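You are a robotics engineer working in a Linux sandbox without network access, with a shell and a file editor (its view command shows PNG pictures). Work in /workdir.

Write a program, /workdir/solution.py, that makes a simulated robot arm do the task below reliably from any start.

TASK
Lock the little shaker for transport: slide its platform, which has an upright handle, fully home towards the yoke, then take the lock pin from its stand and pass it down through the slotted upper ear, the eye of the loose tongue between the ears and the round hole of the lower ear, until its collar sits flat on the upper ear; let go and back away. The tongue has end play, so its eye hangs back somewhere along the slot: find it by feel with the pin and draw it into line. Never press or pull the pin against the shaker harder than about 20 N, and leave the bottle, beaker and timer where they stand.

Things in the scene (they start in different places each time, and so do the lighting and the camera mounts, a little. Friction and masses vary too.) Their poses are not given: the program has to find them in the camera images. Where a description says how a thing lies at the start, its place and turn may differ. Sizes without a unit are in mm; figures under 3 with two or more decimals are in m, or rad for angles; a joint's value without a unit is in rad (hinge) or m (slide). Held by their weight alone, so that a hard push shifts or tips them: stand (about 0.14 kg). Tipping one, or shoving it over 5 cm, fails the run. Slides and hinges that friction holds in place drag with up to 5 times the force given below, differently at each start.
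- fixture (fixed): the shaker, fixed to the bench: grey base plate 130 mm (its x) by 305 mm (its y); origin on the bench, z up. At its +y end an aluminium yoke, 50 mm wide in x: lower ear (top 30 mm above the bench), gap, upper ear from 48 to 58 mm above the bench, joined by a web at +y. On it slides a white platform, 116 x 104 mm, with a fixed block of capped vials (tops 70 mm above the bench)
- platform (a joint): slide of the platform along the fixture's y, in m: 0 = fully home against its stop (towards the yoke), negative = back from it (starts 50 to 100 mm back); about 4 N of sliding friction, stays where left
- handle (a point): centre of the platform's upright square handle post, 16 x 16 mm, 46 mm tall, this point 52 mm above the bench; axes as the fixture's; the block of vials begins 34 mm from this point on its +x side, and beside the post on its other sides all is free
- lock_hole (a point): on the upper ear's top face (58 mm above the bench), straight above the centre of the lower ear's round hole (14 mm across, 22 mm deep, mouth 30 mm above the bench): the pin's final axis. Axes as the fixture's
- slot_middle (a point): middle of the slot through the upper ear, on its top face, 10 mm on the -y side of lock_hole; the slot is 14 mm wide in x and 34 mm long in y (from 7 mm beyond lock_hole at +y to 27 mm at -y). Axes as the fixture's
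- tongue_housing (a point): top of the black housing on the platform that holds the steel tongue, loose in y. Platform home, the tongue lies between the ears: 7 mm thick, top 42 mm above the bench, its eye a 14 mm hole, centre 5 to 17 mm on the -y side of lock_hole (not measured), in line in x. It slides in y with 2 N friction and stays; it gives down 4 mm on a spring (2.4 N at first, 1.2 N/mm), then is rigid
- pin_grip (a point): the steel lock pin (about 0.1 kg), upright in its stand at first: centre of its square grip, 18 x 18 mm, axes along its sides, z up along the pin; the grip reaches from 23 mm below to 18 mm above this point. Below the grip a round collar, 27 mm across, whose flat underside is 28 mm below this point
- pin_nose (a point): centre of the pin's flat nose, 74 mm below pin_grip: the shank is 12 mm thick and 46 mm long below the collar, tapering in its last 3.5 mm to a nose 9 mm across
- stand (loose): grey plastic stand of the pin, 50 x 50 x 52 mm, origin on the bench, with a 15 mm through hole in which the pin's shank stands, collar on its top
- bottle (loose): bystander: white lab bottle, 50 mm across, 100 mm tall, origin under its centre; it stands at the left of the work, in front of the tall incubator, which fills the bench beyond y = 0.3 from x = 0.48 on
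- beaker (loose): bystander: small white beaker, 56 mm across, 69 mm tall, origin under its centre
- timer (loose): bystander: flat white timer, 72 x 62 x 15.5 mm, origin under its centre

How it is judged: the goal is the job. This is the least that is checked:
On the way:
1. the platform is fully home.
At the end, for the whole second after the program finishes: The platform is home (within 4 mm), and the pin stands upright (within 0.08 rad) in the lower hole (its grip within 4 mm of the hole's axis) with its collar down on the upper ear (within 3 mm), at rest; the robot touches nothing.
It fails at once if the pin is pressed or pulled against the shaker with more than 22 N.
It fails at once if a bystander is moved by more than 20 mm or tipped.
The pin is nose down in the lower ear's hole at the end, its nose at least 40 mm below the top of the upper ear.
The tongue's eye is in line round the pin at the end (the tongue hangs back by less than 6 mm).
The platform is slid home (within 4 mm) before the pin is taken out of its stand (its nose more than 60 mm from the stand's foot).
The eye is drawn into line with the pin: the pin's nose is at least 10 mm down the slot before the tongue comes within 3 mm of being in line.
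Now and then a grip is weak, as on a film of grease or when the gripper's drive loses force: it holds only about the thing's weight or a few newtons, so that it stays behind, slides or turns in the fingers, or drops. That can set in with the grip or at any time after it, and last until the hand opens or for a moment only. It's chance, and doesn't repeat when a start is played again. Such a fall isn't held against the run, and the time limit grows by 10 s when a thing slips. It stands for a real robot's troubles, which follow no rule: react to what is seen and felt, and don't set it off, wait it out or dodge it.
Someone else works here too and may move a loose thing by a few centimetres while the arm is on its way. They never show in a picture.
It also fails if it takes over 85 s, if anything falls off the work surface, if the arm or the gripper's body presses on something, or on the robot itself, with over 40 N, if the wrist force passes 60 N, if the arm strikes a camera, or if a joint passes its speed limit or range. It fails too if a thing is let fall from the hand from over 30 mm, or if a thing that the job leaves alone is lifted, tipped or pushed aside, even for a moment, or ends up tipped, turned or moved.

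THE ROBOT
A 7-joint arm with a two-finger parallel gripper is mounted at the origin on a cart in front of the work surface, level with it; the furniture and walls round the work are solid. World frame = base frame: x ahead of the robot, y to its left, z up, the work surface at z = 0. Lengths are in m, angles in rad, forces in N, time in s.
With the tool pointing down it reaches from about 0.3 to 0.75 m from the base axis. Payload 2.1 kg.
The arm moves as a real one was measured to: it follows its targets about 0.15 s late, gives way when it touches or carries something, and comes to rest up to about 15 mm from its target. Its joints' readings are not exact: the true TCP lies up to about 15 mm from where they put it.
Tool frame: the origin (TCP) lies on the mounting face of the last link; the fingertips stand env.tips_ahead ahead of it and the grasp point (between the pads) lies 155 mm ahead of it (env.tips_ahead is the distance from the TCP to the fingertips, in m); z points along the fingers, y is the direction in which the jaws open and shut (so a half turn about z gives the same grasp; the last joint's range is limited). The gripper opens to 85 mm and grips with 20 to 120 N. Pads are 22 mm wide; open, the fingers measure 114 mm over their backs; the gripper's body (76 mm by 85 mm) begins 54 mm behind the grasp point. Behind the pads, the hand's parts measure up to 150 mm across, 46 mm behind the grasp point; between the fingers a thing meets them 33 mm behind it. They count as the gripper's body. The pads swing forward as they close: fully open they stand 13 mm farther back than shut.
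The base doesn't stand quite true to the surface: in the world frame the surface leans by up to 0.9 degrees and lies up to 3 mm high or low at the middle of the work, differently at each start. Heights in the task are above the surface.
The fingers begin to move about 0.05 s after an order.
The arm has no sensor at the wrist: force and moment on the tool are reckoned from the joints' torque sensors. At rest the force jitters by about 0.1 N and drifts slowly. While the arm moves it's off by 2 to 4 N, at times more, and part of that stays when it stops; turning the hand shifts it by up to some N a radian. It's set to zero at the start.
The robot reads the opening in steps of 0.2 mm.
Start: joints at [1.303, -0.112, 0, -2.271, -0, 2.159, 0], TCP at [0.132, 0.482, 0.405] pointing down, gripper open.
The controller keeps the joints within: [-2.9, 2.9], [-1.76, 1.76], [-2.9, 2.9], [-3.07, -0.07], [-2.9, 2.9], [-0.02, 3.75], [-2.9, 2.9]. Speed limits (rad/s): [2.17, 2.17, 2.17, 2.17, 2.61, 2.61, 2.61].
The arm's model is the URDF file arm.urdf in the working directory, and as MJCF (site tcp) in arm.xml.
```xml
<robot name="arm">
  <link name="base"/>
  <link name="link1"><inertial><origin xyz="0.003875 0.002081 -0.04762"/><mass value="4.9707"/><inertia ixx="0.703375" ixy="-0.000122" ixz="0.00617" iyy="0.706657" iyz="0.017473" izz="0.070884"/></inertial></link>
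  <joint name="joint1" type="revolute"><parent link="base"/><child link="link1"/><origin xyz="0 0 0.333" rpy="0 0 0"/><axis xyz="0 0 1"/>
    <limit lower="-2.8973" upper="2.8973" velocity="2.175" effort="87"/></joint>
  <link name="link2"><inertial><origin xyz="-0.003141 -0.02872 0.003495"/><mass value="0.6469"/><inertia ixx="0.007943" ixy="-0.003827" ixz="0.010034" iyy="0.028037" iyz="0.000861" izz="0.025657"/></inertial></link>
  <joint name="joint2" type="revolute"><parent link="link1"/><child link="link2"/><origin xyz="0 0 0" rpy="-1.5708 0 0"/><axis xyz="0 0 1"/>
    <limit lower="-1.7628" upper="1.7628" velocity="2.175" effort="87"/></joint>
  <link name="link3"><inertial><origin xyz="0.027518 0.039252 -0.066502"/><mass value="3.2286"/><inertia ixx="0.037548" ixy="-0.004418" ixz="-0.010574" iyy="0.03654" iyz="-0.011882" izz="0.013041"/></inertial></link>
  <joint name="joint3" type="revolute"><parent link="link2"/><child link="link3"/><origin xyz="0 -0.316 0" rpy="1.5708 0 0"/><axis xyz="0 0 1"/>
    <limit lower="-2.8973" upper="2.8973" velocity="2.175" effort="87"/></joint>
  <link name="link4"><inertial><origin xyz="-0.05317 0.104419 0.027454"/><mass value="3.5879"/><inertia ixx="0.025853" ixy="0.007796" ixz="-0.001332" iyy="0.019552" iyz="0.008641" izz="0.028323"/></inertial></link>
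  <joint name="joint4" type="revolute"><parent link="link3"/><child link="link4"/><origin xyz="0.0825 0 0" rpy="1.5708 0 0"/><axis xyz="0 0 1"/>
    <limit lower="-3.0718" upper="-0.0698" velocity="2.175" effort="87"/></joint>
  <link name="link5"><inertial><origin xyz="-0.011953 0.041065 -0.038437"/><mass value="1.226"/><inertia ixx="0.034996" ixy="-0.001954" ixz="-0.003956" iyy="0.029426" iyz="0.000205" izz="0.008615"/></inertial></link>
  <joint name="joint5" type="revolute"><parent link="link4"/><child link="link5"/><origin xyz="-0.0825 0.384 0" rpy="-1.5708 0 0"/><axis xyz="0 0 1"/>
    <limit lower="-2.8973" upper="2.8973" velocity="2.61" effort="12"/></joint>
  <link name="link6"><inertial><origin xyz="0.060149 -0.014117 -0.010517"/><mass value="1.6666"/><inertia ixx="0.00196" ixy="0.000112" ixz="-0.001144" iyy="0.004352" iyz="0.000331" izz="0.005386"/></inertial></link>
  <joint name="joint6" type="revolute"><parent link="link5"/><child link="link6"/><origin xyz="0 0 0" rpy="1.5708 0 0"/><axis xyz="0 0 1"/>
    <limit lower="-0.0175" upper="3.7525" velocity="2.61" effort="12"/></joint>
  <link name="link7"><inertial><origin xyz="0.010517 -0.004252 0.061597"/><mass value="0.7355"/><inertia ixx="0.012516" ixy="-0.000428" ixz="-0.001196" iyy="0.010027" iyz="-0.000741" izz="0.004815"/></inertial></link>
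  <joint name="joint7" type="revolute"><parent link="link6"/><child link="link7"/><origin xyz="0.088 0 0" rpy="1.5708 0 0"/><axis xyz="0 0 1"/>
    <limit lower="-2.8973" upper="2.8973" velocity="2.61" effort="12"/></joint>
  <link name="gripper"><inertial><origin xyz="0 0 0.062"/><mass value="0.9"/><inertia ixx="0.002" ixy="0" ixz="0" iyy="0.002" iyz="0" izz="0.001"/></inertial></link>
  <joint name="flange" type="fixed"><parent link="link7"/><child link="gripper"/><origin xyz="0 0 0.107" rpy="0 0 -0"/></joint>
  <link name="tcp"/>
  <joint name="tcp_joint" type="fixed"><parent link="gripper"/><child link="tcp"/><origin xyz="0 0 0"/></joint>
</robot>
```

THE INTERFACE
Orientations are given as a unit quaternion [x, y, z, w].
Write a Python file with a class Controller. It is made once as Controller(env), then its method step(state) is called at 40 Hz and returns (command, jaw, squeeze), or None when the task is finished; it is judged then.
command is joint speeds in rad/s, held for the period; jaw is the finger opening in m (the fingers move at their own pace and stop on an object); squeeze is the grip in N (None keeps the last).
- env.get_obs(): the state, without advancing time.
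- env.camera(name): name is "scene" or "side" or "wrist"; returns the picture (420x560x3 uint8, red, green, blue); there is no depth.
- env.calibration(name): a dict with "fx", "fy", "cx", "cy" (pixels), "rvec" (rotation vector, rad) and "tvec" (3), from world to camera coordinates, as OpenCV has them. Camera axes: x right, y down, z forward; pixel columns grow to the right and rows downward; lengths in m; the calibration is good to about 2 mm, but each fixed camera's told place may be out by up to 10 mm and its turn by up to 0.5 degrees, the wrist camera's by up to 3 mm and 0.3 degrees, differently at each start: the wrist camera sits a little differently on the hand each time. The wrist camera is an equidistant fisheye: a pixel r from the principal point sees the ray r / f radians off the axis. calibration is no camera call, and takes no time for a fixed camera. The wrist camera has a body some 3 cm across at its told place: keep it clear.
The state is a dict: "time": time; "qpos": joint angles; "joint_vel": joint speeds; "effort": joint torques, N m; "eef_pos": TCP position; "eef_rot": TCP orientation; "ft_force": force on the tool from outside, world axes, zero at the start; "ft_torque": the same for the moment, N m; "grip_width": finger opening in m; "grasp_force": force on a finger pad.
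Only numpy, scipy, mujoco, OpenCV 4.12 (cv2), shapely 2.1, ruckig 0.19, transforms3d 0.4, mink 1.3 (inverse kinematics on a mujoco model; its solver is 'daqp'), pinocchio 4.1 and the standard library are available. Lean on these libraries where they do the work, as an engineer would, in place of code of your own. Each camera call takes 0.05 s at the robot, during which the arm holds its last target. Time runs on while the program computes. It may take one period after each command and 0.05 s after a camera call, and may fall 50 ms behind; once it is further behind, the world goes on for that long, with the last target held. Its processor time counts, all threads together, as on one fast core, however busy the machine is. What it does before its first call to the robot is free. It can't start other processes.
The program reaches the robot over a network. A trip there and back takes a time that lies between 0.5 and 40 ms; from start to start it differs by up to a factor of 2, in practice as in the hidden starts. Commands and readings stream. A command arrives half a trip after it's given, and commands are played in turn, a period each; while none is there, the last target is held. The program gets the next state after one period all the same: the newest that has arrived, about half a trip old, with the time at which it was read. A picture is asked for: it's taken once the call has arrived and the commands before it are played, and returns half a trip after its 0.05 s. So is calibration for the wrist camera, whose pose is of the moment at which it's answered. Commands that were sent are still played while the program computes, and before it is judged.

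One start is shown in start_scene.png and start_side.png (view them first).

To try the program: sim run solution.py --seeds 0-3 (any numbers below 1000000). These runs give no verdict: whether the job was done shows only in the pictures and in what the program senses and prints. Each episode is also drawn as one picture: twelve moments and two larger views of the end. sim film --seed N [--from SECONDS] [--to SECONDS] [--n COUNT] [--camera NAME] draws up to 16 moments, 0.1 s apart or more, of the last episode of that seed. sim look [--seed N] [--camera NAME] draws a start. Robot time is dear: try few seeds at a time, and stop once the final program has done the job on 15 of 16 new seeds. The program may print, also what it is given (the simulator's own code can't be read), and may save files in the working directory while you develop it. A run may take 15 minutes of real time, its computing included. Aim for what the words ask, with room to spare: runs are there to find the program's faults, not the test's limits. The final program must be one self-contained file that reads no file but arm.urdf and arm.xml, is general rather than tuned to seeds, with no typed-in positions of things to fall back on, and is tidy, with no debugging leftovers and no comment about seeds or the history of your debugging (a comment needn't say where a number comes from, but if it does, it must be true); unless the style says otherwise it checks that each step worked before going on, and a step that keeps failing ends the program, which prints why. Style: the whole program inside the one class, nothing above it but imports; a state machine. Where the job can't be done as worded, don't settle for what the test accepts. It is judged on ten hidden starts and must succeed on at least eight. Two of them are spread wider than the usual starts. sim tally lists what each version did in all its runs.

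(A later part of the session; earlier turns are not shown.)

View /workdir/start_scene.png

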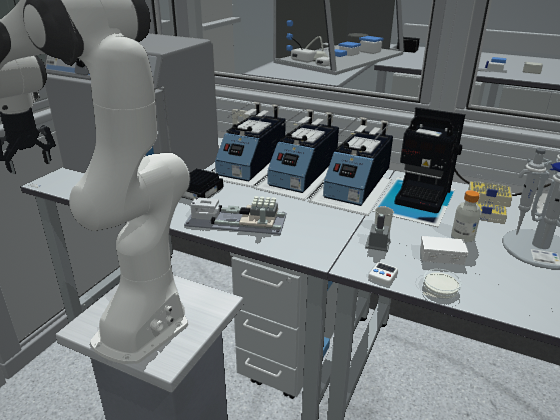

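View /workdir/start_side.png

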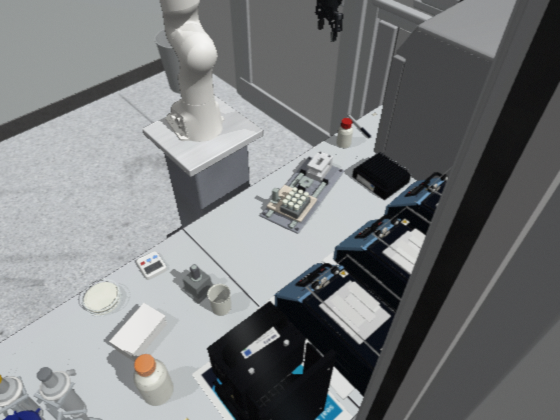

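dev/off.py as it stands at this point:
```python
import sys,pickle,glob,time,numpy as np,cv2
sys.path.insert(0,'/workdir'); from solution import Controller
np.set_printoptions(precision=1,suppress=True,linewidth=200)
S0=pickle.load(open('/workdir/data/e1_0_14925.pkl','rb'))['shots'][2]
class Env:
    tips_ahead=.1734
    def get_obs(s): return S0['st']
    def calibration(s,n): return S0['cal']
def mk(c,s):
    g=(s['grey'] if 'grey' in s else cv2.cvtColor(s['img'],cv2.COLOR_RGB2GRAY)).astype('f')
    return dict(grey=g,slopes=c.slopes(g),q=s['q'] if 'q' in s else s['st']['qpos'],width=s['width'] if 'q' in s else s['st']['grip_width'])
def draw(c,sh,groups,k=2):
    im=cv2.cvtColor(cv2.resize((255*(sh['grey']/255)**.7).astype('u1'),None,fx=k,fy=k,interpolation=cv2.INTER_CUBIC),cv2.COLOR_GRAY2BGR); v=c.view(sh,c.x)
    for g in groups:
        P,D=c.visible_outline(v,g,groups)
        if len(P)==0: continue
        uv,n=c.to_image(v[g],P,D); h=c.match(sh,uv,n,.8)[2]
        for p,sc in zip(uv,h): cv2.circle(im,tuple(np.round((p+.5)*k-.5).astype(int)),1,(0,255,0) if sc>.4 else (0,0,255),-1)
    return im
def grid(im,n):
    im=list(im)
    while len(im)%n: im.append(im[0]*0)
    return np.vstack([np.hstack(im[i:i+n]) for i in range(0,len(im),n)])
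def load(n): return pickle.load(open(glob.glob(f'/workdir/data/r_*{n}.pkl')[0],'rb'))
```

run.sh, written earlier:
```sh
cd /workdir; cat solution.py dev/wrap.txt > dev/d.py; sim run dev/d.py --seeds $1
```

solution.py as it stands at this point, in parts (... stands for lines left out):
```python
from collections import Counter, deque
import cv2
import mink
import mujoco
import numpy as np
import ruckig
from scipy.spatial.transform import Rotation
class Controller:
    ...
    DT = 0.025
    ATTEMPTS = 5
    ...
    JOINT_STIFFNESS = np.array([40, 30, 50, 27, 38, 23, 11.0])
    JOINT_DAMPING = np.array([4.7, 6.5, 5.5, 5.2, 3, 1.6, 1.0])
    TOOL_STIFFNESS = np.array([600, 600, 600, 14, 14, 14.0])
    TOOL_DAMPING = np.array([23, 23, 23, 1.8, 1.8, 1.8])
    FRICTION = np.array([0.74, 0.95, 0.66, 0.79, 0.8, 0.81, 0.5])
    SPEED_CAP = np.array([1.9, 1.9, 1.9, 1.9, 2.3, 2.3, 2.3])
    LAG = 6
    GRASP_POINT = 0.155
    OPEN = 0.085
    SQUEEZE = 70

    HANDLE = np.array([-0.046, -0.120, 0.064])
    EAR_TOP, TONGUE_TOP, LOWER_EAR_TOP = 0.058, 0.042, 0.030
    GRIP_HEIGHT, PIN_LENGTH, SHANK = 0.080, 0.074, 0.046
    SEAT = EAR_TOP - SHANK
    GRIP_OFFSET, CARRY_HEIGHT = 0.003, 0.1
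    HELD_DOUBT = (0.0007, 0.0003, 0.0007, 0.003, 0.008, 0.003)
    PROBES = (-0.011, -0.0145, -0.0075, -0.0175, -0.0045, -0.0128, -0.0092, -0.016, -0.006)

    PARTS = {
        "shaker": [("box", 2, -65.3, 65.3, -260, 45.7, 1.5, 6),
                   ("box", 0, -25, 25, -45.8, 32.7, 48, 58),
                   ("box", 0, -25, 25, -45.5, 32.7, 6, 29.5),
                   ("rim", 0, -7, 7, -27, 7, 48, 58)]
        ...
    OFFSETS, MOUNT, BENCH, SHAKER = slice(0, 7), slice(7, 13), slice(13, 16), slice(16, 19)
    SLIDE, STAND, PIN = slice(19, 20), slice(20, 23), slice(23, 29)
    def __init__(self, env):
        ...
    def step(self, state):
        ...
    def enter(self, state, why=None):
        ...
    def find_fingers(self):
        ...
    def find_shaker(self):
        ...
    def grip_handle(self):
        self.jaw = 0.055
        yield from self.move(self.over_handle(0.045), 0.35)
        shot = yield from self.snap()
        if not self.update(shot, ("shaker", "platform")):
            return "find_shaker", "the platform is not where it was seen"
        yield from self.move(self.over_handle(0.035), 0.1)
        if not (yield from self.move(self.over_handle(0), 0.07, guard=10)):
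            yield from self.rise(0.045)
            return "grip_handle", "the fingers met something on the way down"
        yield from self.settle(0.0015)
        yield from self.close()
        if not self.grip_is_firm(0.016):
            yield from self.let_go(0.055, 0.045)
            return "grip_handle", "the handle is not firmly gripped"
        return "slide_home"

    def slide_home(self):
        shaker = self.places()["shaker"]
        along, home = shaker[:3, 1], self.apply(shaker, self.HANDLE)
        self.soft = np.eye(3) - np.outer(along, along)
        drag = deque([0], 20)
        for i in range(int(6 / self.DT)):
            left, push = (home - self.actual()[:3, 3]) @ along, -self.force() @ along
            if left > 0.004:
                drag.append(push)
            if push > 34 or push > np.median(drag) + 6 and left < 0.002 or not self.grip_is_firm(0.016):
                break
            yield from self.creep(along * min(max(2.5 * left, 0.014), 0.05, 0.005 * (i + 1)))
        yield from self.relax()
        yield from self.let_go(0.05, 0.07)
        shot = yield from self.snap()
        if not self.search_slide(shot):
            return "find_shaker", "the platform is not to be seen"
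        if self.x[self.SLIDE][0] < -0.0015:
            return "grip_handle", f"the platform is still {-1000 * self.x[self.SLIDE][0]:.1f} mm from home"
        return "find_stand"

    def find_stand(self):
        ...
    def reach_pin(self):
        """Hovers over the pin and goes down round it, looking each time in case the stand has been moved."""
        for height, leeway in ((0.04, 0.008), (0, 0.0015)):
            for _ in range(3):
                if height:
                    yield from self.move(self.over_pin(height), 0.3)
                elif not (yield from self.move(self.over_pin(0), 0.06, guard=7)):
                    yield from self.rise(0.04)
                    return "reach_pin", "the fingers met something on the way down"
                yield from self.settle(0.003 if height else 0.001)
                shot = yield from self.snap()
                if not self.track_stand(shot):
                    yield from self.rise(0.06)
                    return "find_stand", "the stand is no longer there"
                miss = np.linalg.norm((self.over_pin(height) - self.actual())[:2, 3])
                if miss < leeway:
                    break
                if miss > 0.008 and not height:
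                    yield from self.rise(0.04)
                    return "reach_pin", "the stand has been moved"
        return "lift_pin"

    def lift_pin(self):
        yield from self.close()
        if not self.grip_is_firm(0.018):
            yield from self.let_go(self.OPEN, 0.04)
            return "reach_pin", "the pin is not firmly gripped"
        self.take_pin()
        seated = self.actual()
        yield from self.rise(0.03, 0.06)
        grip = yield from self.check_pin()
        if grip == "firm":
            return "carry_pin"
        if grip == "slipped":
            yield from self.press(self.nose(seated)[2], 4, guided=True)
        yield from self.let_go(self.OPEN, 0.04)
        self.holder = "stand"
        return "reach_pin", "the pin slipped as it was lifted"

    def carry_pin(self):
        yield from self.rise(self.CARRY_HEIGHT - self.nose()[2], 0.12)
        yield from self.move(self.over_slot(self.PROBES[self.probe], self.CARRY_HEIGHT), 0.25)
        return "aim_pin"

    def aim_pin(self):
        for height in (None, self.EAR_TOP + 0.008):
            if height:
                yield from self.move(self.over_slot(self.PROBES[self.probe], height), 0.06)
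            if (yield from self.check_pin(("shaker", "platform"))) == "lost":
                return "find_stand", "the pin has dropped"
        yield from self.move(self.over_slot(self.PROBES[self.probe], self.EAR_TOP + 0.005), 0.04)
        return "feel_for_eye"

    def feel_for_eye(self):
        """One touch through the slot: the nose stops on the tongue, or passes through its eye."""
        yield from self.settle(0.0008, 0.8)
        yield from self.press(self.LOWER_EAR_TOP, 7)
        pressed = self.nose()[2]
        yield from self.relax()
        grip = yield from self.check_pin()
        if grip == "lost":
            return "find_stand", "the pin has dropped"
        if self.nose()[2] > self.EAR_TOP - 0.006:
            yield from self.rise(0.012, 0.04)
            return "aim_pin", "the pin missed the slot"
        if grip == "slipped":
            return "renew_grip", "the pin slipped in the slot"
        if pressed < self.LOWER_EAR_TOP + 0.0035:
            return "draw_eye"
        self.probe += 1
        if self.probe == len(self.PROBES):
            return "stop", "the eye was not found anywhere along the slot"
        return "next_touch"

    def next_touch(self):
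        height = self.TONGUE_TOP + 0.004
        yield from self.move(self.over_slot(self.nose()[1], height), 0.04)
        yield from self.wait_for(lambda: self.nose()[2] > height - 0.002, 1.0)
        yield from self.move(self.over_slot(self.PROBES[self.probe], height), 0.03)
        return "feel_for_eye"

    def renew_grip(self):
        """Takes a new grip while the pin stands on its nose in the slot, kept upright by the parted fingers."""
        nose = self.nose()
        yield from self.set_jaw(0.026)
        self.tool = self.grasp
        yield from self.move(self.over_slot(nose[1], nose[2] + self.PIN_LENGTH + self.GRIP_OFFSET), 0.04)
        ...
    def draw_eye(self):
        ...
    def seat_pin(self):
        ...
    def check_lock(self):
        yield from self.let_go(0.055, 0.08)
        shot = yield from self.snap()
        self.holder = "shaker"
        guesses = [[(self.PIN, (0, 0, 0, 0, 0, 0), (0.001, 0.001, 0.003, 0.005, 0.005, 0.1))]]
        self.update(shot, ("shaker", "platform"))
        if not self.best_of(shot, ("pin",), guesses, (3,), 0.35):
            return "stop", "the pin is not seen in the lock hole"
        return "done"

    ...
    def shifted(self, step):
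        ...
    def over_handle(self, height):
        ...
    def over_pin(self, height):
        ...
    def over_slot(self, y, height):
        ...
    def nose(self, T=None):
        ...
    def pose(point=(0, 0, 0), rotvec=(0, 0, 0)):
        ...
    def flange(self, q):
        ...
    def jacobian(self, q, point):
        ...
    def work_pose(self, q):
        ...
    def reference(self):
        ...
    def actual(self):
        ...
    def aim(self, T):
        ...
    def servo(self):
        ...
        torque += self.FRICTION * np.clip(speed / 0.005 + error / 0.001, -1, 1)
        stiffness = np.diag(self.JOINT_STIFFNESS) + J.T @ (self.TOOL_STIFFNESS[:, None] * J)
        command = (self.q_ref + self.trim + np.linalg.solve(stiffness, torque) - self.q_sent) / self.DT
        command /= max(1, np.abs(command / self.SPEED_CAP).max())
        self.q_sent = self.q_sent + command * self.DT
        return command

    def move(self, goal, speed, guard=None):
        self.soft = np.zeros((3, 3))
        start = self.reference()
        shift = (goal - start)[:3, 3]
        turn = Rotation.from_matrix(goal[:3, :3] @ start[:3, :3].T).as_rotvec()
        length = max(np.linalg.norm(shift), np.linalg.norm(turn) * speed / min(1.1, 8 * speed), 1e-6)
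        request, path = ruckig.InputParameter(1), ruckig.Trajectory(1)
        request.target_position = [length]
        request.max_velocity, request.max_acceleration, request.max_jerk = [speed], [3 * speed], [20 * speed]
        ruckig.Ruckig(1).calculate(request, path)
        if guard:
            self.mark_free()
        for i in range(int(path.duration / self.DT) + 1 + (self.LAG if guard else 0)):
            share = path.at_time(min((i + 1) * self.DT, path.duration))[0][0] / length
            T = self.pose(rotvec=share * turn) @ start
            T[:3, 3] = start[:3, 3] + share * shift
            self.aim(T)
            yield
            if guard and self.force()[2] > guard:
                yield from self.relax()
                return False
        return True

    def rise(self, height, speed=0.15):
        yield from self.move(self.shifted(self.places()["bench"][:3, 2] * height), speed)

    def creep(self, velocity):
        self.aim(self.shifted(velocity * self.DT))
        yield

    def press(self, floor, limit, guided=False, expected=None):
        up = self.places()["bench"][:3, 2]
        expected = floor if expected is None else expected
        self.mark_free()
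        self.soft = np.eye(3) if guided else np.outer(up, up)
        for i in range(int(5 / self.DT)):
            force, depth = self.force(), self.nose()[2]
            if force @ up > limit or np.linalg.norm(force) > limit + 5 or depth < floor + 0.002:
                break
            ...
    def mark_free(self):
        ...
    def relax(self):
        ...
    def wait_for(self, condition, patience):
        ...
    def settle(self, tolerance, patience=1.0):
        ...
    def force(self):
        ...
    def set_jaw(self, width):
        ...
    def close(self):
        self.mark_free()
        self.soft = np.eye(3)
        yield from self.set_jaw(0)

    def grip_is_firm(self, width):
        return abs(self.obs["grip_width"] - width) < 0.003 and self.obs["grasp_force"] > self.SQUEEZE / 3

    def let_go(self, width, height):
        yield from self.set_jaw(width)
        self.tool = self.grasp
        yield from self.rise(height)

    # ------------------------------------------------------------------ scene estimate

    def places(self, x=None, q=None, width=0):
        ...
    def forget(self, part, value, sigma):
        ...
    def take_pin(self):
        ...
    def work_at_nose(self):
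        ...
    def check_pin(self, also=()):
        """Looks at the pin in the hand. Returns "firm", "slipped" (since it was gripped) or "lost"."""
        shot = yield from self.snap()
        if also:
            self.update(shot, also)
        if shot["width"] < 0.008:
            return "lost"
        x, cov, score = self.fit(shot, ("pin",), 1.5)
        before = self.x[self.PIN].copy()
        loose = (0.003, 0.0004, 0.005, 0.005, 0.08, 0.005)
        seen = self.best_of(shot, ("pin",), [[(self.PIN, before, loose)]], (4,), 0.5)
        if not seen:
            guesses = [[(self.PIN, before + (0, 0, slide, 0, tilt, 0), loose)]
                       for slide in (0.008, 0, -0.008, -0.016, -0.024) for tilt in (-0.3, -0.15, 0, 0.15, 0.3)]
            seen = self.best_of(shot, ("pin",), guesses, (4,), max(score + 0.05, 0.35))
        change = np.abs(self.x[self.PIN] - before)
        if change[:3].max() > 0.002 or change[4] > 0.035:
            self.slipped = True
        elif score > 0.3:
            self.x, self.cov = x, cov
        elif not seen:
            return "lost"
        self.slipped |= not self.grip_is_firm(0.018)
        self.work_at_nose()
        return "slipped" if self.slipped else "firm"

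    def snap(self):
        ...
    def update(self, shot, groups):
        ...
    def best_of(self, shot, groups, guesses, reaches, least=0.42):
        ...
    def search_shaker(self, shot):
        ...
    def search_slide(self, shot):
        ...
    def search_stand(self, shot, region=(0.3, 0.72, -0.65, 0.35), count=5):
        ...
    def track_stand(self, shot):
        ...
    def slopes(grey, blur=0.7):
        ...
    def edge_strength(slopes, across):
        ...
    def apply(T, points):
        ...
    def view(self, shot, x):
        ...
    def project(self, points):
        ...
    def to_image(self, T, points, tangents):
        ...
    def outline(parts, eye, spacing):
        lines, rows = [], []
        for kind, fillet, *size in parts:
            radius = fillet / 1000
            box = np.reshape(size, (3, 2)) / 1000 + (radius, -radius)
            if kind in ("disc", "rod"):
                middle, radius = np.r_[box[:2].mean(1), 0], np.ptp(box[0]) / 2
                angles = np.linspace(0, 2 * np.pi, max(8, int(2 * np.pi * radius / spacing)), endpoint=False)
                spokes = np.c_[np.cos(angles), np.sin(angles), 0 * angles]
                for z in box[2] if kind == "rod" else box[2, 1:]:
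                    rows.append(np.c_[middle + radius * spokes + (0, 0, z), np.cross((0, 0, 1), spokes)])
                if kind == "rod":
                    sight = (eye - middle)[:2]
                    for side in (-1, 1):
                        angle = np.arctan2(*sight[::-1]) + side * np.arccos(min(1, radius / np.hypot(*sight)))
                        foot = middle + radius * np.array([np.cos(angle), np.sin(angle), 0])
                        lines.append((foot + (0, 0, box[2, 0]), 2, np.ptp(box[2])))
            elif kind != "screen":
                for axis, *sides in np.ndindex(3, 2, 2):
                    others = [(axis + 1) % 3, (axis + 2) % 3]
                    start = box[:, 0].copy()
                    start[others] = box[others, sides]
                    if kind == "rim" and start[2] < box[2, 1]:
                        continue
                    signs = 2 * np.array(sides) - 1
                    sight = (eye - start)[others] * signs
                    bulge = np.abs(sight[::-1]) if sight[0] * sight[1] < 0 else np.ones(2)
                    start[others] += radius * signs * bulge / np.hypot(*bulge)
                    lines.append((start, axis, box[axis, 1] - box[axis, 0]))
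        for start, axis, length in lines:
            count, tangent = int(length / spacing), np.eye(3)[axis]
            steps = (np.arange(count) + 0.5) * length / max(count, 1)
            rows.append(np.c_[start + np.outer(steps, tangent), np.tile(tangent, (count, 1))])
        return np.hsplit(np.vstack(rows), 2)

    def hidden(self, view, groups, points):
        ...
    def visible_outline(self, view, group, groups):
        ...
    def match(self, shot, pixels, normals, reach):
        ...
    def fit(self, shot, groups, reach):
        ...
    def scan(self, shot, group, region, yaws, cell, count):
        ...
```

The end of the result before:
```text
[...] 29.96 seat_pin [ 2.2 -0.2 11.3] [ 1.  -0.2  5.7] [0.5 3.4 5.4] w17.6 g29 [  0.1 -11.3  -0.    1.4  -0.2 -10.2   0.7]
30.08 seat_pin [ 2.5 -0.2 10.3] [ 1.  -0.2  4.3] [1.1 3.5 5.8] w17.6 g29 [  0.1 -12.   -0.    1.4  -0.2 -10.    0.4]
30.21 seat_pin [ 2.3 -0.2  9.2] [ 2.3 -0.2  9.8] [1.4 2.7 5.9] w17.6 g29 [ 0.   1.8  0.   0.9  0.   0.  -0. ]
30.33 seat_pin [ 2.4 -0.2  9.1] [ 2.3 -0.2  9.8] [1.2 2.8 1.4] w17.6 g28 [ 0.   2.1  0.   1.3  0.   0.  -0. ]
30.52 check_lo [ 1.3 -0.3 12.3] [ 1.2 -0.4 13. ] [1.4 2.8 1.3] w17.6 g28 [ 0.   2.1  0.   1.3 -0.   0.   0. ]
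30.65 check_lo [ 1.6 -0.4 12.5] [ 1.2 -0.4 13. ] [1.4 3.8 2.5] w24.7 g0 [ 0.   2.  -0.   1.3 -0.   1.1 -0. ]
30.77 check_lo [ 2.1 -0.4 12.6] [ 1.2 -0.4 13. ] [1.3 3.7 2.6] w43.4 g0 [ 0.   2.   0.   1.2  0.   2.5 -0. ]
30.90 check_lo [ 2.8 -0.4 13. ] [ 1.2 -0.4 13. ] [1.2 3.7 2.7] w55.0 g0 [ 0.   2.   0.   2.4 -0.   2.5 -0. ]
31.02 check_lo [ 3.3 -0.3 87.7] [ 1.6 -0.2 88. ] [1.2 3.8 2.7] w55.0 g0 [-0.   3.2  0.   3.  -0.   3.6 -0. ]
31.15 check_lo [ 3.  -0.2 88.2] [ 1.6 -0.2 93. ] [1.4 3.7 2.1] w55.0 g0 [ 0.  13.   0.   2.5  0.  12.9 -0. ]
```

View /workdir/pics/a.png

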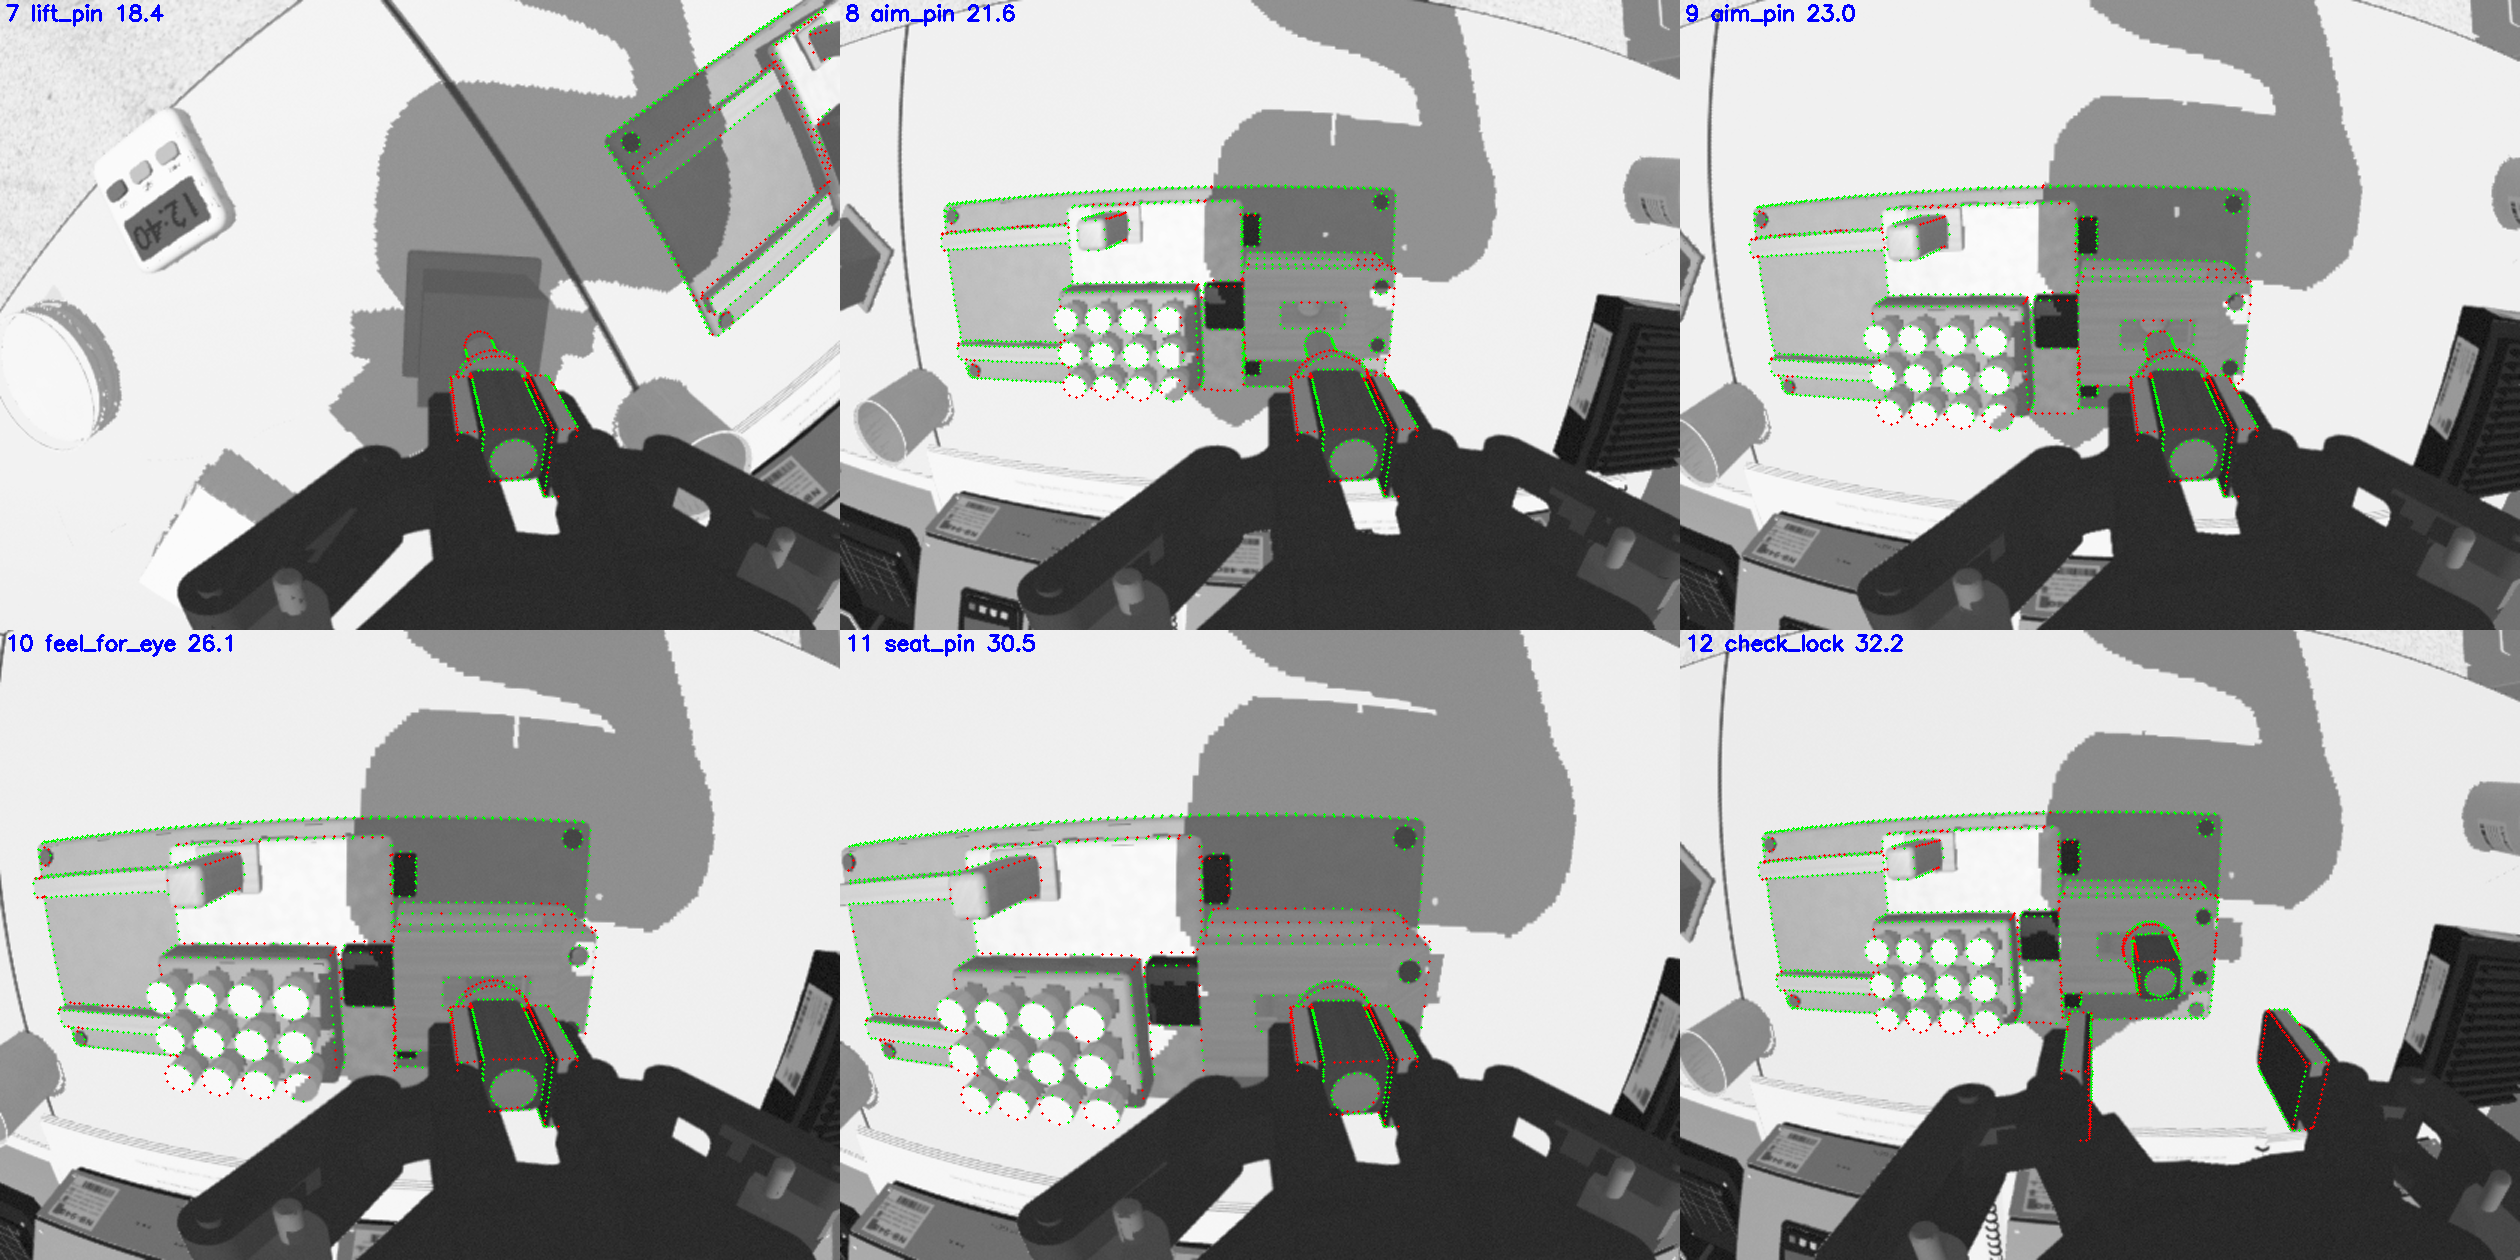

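```bash
cd /workdir; cat > dev/ed.py <<'E'
s=open('/workdir/solution.py').read()
def rep(a,b):
    global s
    assert s.count(a)>=1,a
    s=s.replace(a,b)
def between(a,b,new):
    global s
    i=s.index(a); j=s.index(b,i); s=s[:i]+new+s[j:]
def save(): open('/workdir/solution.py','w').write(s)
E
cat > dev/p1.py <<'E'
from ed import *
rep("GRIP_OFFSET, CARRY_HEIGHT = 0.003, 0.1","GRIP_OFFSET, CARRY_HEIGHT = -0.0015, 0.1")
rep("min(1, radius / np.hypot(*sight))","radius / max(radius, np.hypot(*sight))")
rep("self.SQUEEZE / 3","0.7 * self.SQUEEZE")
rep("(2, 6))","(2, 6)) or self.best_of(shot, groups, [[]], (11,))")
rep("    OPEN = 0.085\n","    OPEN, AJAR = 0.085, 0.05\n")
rep("self.jaw = 0.055","self.jaw = self.AJAR"); rep("let_go(0.055, ","let_go(");rep("let_go(0.05, ","let_go("); rep("let_go(self.OPEN, 0.04)","let_go(0.045)")
rep('''    def let_go(self, width, height):
        yield from self.set_jaw(width)''','''    def let_go(self, height):
        yield from self.set_jaw(self.AJAR)''')
rep('''        for height, leeway in ((0.04, 0.008), (0, 0.0015)):''','''        self.jaw = self.AJAR
        for height, leeway in ((0.05, 0.005), (0, 0.0015)):''')
rep("yield from self.rise(0.04)","yield from self.rise(0.05)")
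rep("self.over_pin(0), 0.06, guard=7","self.over_pin(0), 0.07, guard=7")
between("    def carry_pin","    def feel_for_eye",'''    def carry_pin(self):
        y = self.PROBES[self.probe]
        raised = self.shifted((0, 0, self.CARRY_HEIGHT - self.nose()[2]))
        yield from self.travel([(raised, 0.15), (self.over_slot(y, self.CARRY_HEIGHT), 0.35)])
        if self.obs["grip_width"] < 0.008:
            return "find_stand", "the pin has dropped"
        return "aim_pin"

    def aim_pin(self):
        y = self.PROBES[self.probe]
        for height in (self.EAR_TOP + 0.016, self.EAR_TOP + 0.006):
            if not (yield from self.move(self.over_slot(y, height), 0.06, guard=6)):
                yield from self.rise(0.01, 0.06)
            if (yield from self.check_pin(("shaker", "platform"))) == "lost":
                return "find_stand", "the pin has dropped"
        yield from self.move(self.over_slot(y, self.EAR_TOP + 0.004), 0.04)
        return "feel_for_eye"

''')
between("    def move(self","    def rise(",'''    def move(self, goal, speed, guard=None):
        return (yield from self.travel([(goal, speed)], guard))

    def travel(self, legs, guard=None):
        self.soft = np.zeros((3, 3))
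        start = last = self.reference()
        plan, end = [], self.BLEND
        for goal, speed in legs:
            shift = (goal - last)[:3, 3]
            turn = Rotation.from_matrix(goal[:3, :3] @ last[:3, :3].T).as_rotvec()
            length = max(np.linalg.norm(shift), np.linalg.norm(turn) * speed / min(1.1, 8 * speed), 1e-6)
            request, profile = ruckig.InputParameter(1), ruckig.Trajectory(1)
            request.target_position = [length]
            request.max_velocity, request.max_acceleration, request.max_jerk = [speed], [3 * speed], [20 * speed]
            ruckig.Ruckig(1).calculate(request, profile)
            begin = max(end - self.BLEND, 0)
            plan.append((begin, profile, shift / length, turn / length))
            last, end = goal, max(begin + profile.duration, end if len(plan) > 1 else 0)
        if guard:
            self.mark_free()
        for i in range(int(end / self.DT) + 1 + (self.LAG if guard else 0)):
            T = start.copy()
            for begin, profile, shift, turn in plan:
                done = profile.at_time(np.clip((i + 1) * self.DT - begin, 0, profile.duration))[0][0]
                T[:3, :3] = cv2.Rodrigues(done * turn)[0] @ T[:3, :3]
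                T[:3, 3] += done * shift
            self.aim(T)
            yield
            if guard and self.force()[2] > guard:
                yield from self.relax()
                return False
        return True

''')
rep("    LAG = 6\n","    LAG = 6\n    BLEND = 0.35\n")
rep('''        seen = self.best_of(shot, ("pin",), [[(self.PIN, before, loose)]], (4,), 0.5)''','''        seen = self.best_of(shot, ("pin",), [[(self.PIN, before, loose)]], (4,), 0.44)''')
save()
E
python dev/p1.py
cat > dev/sm.py <<'E'
from off import *
import warnings; warnings.simplefilter('ignore')
for n in sys.argv[1:]:
    D=load(n); L=D['log']; print('==',n,'T=%.1f'%L[-1]['st']['time'])
    print('  '+'\n  '.join(m for m in D['msgs'] if 'stop nose' in m or "', '" in m and '>>' in m or 'Error' in m))
    t0=None; ev=None
    for a,l in zip(L,L[1:]):
        g=l['st']['grasp_force']; t=l['st']['time']
        if l['jaw']==0 and t0 is None and g>60: t0=t
        if l['jaw']>0: t0=None
        weak=t0 is not None and g<55
        if weak and ev is None: ev=[t,t-t0,l['state'],[]]
        if weak: ev[3].append(g)
        if not weak and ev: print('  WEAK t=%.2f (%.1f after grip) %s dur %.2f min %.0f med %.0f'%(*ev[:3],t-ev[0],min(ev[3]),np.median(ev[3]))); ev=None
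    P=[l for l in L if l['state'] in('aim_pin','feel_for_eye','next_touch','draw_eye','seat_pin','renew_grip')]
    if P: print('  peak pin F %.1f'%max(np.linalg.norm(l['F']) for l in P), 'final',D['shots'][-1]['x'][19:20]*1e3,D['shots'][-1]['x'][23:]*1e3)
    import re,collections; best=collections.OrderedDict()
    for m in D['msgs']:
        r=re.search(r"fit (\d+) \((.*?)\) \S+ (\S+)",m)
        if r: k=(r[1],r[2][1:3]); best[k]=max(best.get(k,0),float(r[3]))
    print('  ',' '.join('%s%s:%.2f'%(*k,v) for k,v in best.items()))
E
cat > dev/go.sh <<'E'
cd /workdir; bash dev/run.sh $1 | tee /tmp/out.txt | grep -v drawn; python dev/sm.py $(grep -o 'r_[0-9]*' /tmp/out.txt | cut -c3-)
E
bash dev/go.sh 4-9
```

```text
seed 4: ran (39.48 s, 2.5 s of it while the program computed)
  peaks (forces smoothed over 0.04 s; joint_speed as a share of its limit): {'wrist_N': 19.63, 'joint_speed': 0.56}
  printed:
    data/r_15554801.pkl
    20.0 s, lift_pin: the pin slipped as it was lifted
    The shaker is locked.
seed 5: ran (39.67 s, 2.12 s of it while the program computed)
  peaks (forces smoothed over 0.04 s; joint_speed as a share of its limit): {'wrist_N': 17.47, 'joint_speed': 0.56}
  printed:
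    data/r_15553907.pkl
    The shaker is locked.
seed 6: ran (33.58 s, 2.07 s of it while the program computed)
  peaks (forces smoothed over 0.04 s; joint_speed as a share of its limit): {'wrist_N': 19.05, 'joint_speed': 0.56}
  printed:
    data/r_15554060.pkl
    The shaker is locked.
seed 7: ran (42.17 s, 2.32 s of it while the program computed)
  peaks (forces smoothed over 0.04 s; joint_speed as a share of its limit): {'wrist_N': 19.35, 'joint_speed': 0.56}
  printed:
    data/r_15553794.pkl
    22.4 s, lift_pin: the pin slipped as it was lifted
    The shaker is locked.
seed 8: ran (34.81 s, 2.09 s of it while the program computed)
  peaks (forces smoothed over 0.04 s; joint_speed as a share of its limit): {'wrist_N': 21.0, 'joint_speed': 0.58}
  printed:
    data/r_15600831.pkl
    The shaker is locked.
seed 9: ran (39.43 s, 2.04 s of it while the program computed)
  peaks (forces smoothed over 0.04 s; joint_speed as a share of its limit): {'wrist_N': 20.76, 'joint_speed': 0.56}
  printed:
    data/r_15608032.pkl
    The shaker is locked.
6 run
== 15554801 T=38.0
  9.6   stop nose [ -46.  -118.8   64.4] F [ -3.8 -17.9  -0.5]
  20.0 >> ('reach_pin', 'the pin slipped as it was lifted')
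  31.4   stop nose [  0.  -10.7  31.9] F [-0.1  0.7 -0.7]
  33.8   stop nose [ 0.5 -0.2 31.6] F [-0.7 -2.2 -0.2]
  35.9   stop nose [ 0.6 -0.  11.2] F [-1.2  1.   7.2]
  WEAK t=17.38 (0.2 after grip) lift_pin dur 1.07 min 2 med 3
  peak pin F 8.5 final [0.5] [ 0.3 -0.3 -0.5  0.2 -0.1 14.1]
   0le:0.45 1sh:0.70 2sh:0.63 3sh:0.64 4sh:0.72 4st:0.74 5st:0.66 6st:0.70 7pi:0.55 8st:0.68 9st:0.70 10pi:0.49 11sh:0.72 11pi:0.62 12sh:0.70 12pi:0.64 13pi:0.50 14pi:0.55 15sh:0.71 15pi:0.63
== 15553907 T=38.2
  9.5   stop nose [ -45.8 -119.    64.6] F [ -3.5 -16.    2.2]
  26.0   stop nose [  0.4 -10.9  37.3] F [-1.4  0.5  7.2]
  29.0   stop nose [  0.1 -14.5  37.9] F [-1.5 -0.   7.2]
  32.0   stop nose [ 0.5 -7.1 32. ] F [0.  1.6 1.1]
  34.0   stop nose [ 0.3 -0.1 32. ] F [ 1.2 -2.9  0.4]
  36.1   stop nose [ 0.9 -0.3 11.9] F [-2.9  3.5  7.2]
  peak pin F 9.8 final [0.5] [ 0.5 -0.6  0.3  1.9  0.4 20.7]
   0le:0.49 1sh:0.71 2sh:0.66 3sh:0.66 4sh:0.72 4st:0.65 5st:0.74 6st:0.70 7pi:0.53 8sh:0.72 8pi:0.61 9sh:0.72 9pi:0.64 10pi:0.60 11pi:0.58 12pi:0.53 13pi:0.54 14sh:0.71 14pi:0.64
== 15554060 T=32.1
  9.4   stop nose [ -46.1 -119.4   64.5] F [ -0.4 -18.6  -0.5]
  25.4   stop nose [  0.3 -10.8  31.9] F [1.2 1.  1.7]
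  27.9   stop nose [ 0.4 -0.2 31.6] F [ 1.4 -2.3  0.2]
  30.0   stop nose [ 1.  -0.1 11.5] F [-3.1  0.6  7.2]
  peak pin F 9.0 final [0.6] [ 0.7 -0.3 -0.6  2.  -0.6 29.1]
   0le:0.49 1sh:0.74 2sh:0.61 3sh:0.64 4sh:0.77 4st:0.70 5st:0.75 6st:0.75 7pi:0.53 8sh:0.73 8pi:0.63 9sh:0.72 9pi:0.62 10pi:0.51 11pi:0.54 12sh:0.73 12pi:0.63
== 15553794 T=40.7
  10.5   stop nose [ -46.1 -118.8   64.8] F [ -3.5 -17.5  -1.5]
  22.4 >> ('reach_pin', 'the pin slipped as it was lifted')
  33.9   stop nose [  0.3 -11.1  31.8] F [ 0.5 -0.8  0.7]
  36.3   stop nose [ 0.8 -0.2 31.6] F [ 0.2 -3.5  0.1]
  38.5   stop nose [ 1.6 -0.3 11.2] F [-1.7  2.7  7.2]
  WEAK t=18.41 (0.2 after grip) lift_pin dur 2.80 min 27 med 27
  peak pin F 9.0 final [0.6] [ 0.3 -0.7  1.  -0.   0.3 54.8]
   0le:0.45 1sh:0.71 2sh:0.59 3sh:0.61 4sh:0.70 4st:0.69 5st:0.68 6st:0.67 7pi:0.61 8st:0.69 9st:0.67 10pi:0.56 11sh:0.72 11pi:0.64 12sh:0.71 12pi:0.64 13pi:0.51 14pi:0.54 15sh:0.72 15pi:0.60
== 15600831 T=33.3
  10.3   stop nose [ -45.7 -118.8   64.1] F [  4.8 -16.8  -6.8]
  26.5   stop nose [  0.6 -11.6  31.4] F [ 1.4 -0.2  0.5]
  29.1   stop nose [ 0.9 -0.1 31.5] F [-0.1 -2.   0.2]
  31.1   stop nose [ 1.7 -0.  11.4] F [-1.4  1.2  7.1]
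  peak pin F 8.4 final [0.5] [ 0.9 -0.5 -0.   1.4 -0.3  8.2]
   0le:0.46 1sh:0.77 2sh:0.61 3sh:0.64 4sh:0.73 4st:0.69 5st:0.74 6st:0.67 7pi:0.55 8sh:0.72 8pi:0.67 9sh:0.72 9pi:0.66 10pi:0.56 11pi:0.59 12sh:0.74 12pi:0.60
== 15608032 T=37.9
  9.2   stop nose [ -45.2 -118.6   64.3] F [  4.5 -17.8  -2.4]
  25.4   stop nose [  0.7 -10.7  37. ] F [-2.  -0.6  7.2]
  28.5   stop nose [  0.3 -14.3  37.1] F [-1.3 -0.7  7.2]
  31.7   stop nose [ 0.4 -6.8 32. ] F [-1.   2.8  0.5]
  33.6   stop nose [ 0.5 -0.1 31.7] F [ 0.7 -2.6 -0.7]
  35.7   stop nose [ 1.   0.2 11.4] F [-1.7  0.6  7.2]
  peak pin F 10.1 final [0.5] [  0.5  -0.3  -0.7   2.4   0.5 -15. ]
   0le:0.45 1sh:0.70 2sh:0.54 3sh:0.58 4sh:0.69 4st:0.65 5st:0.65 6st:0.66 7pi:0.46 8sh:0.67 8pi:0.54 9sh:0.68 9pi:0.54 10pi:0.54 11pi:0.53 12pi:0.47 13pi:0.52 14sh:0.69 14pi:0.62
```

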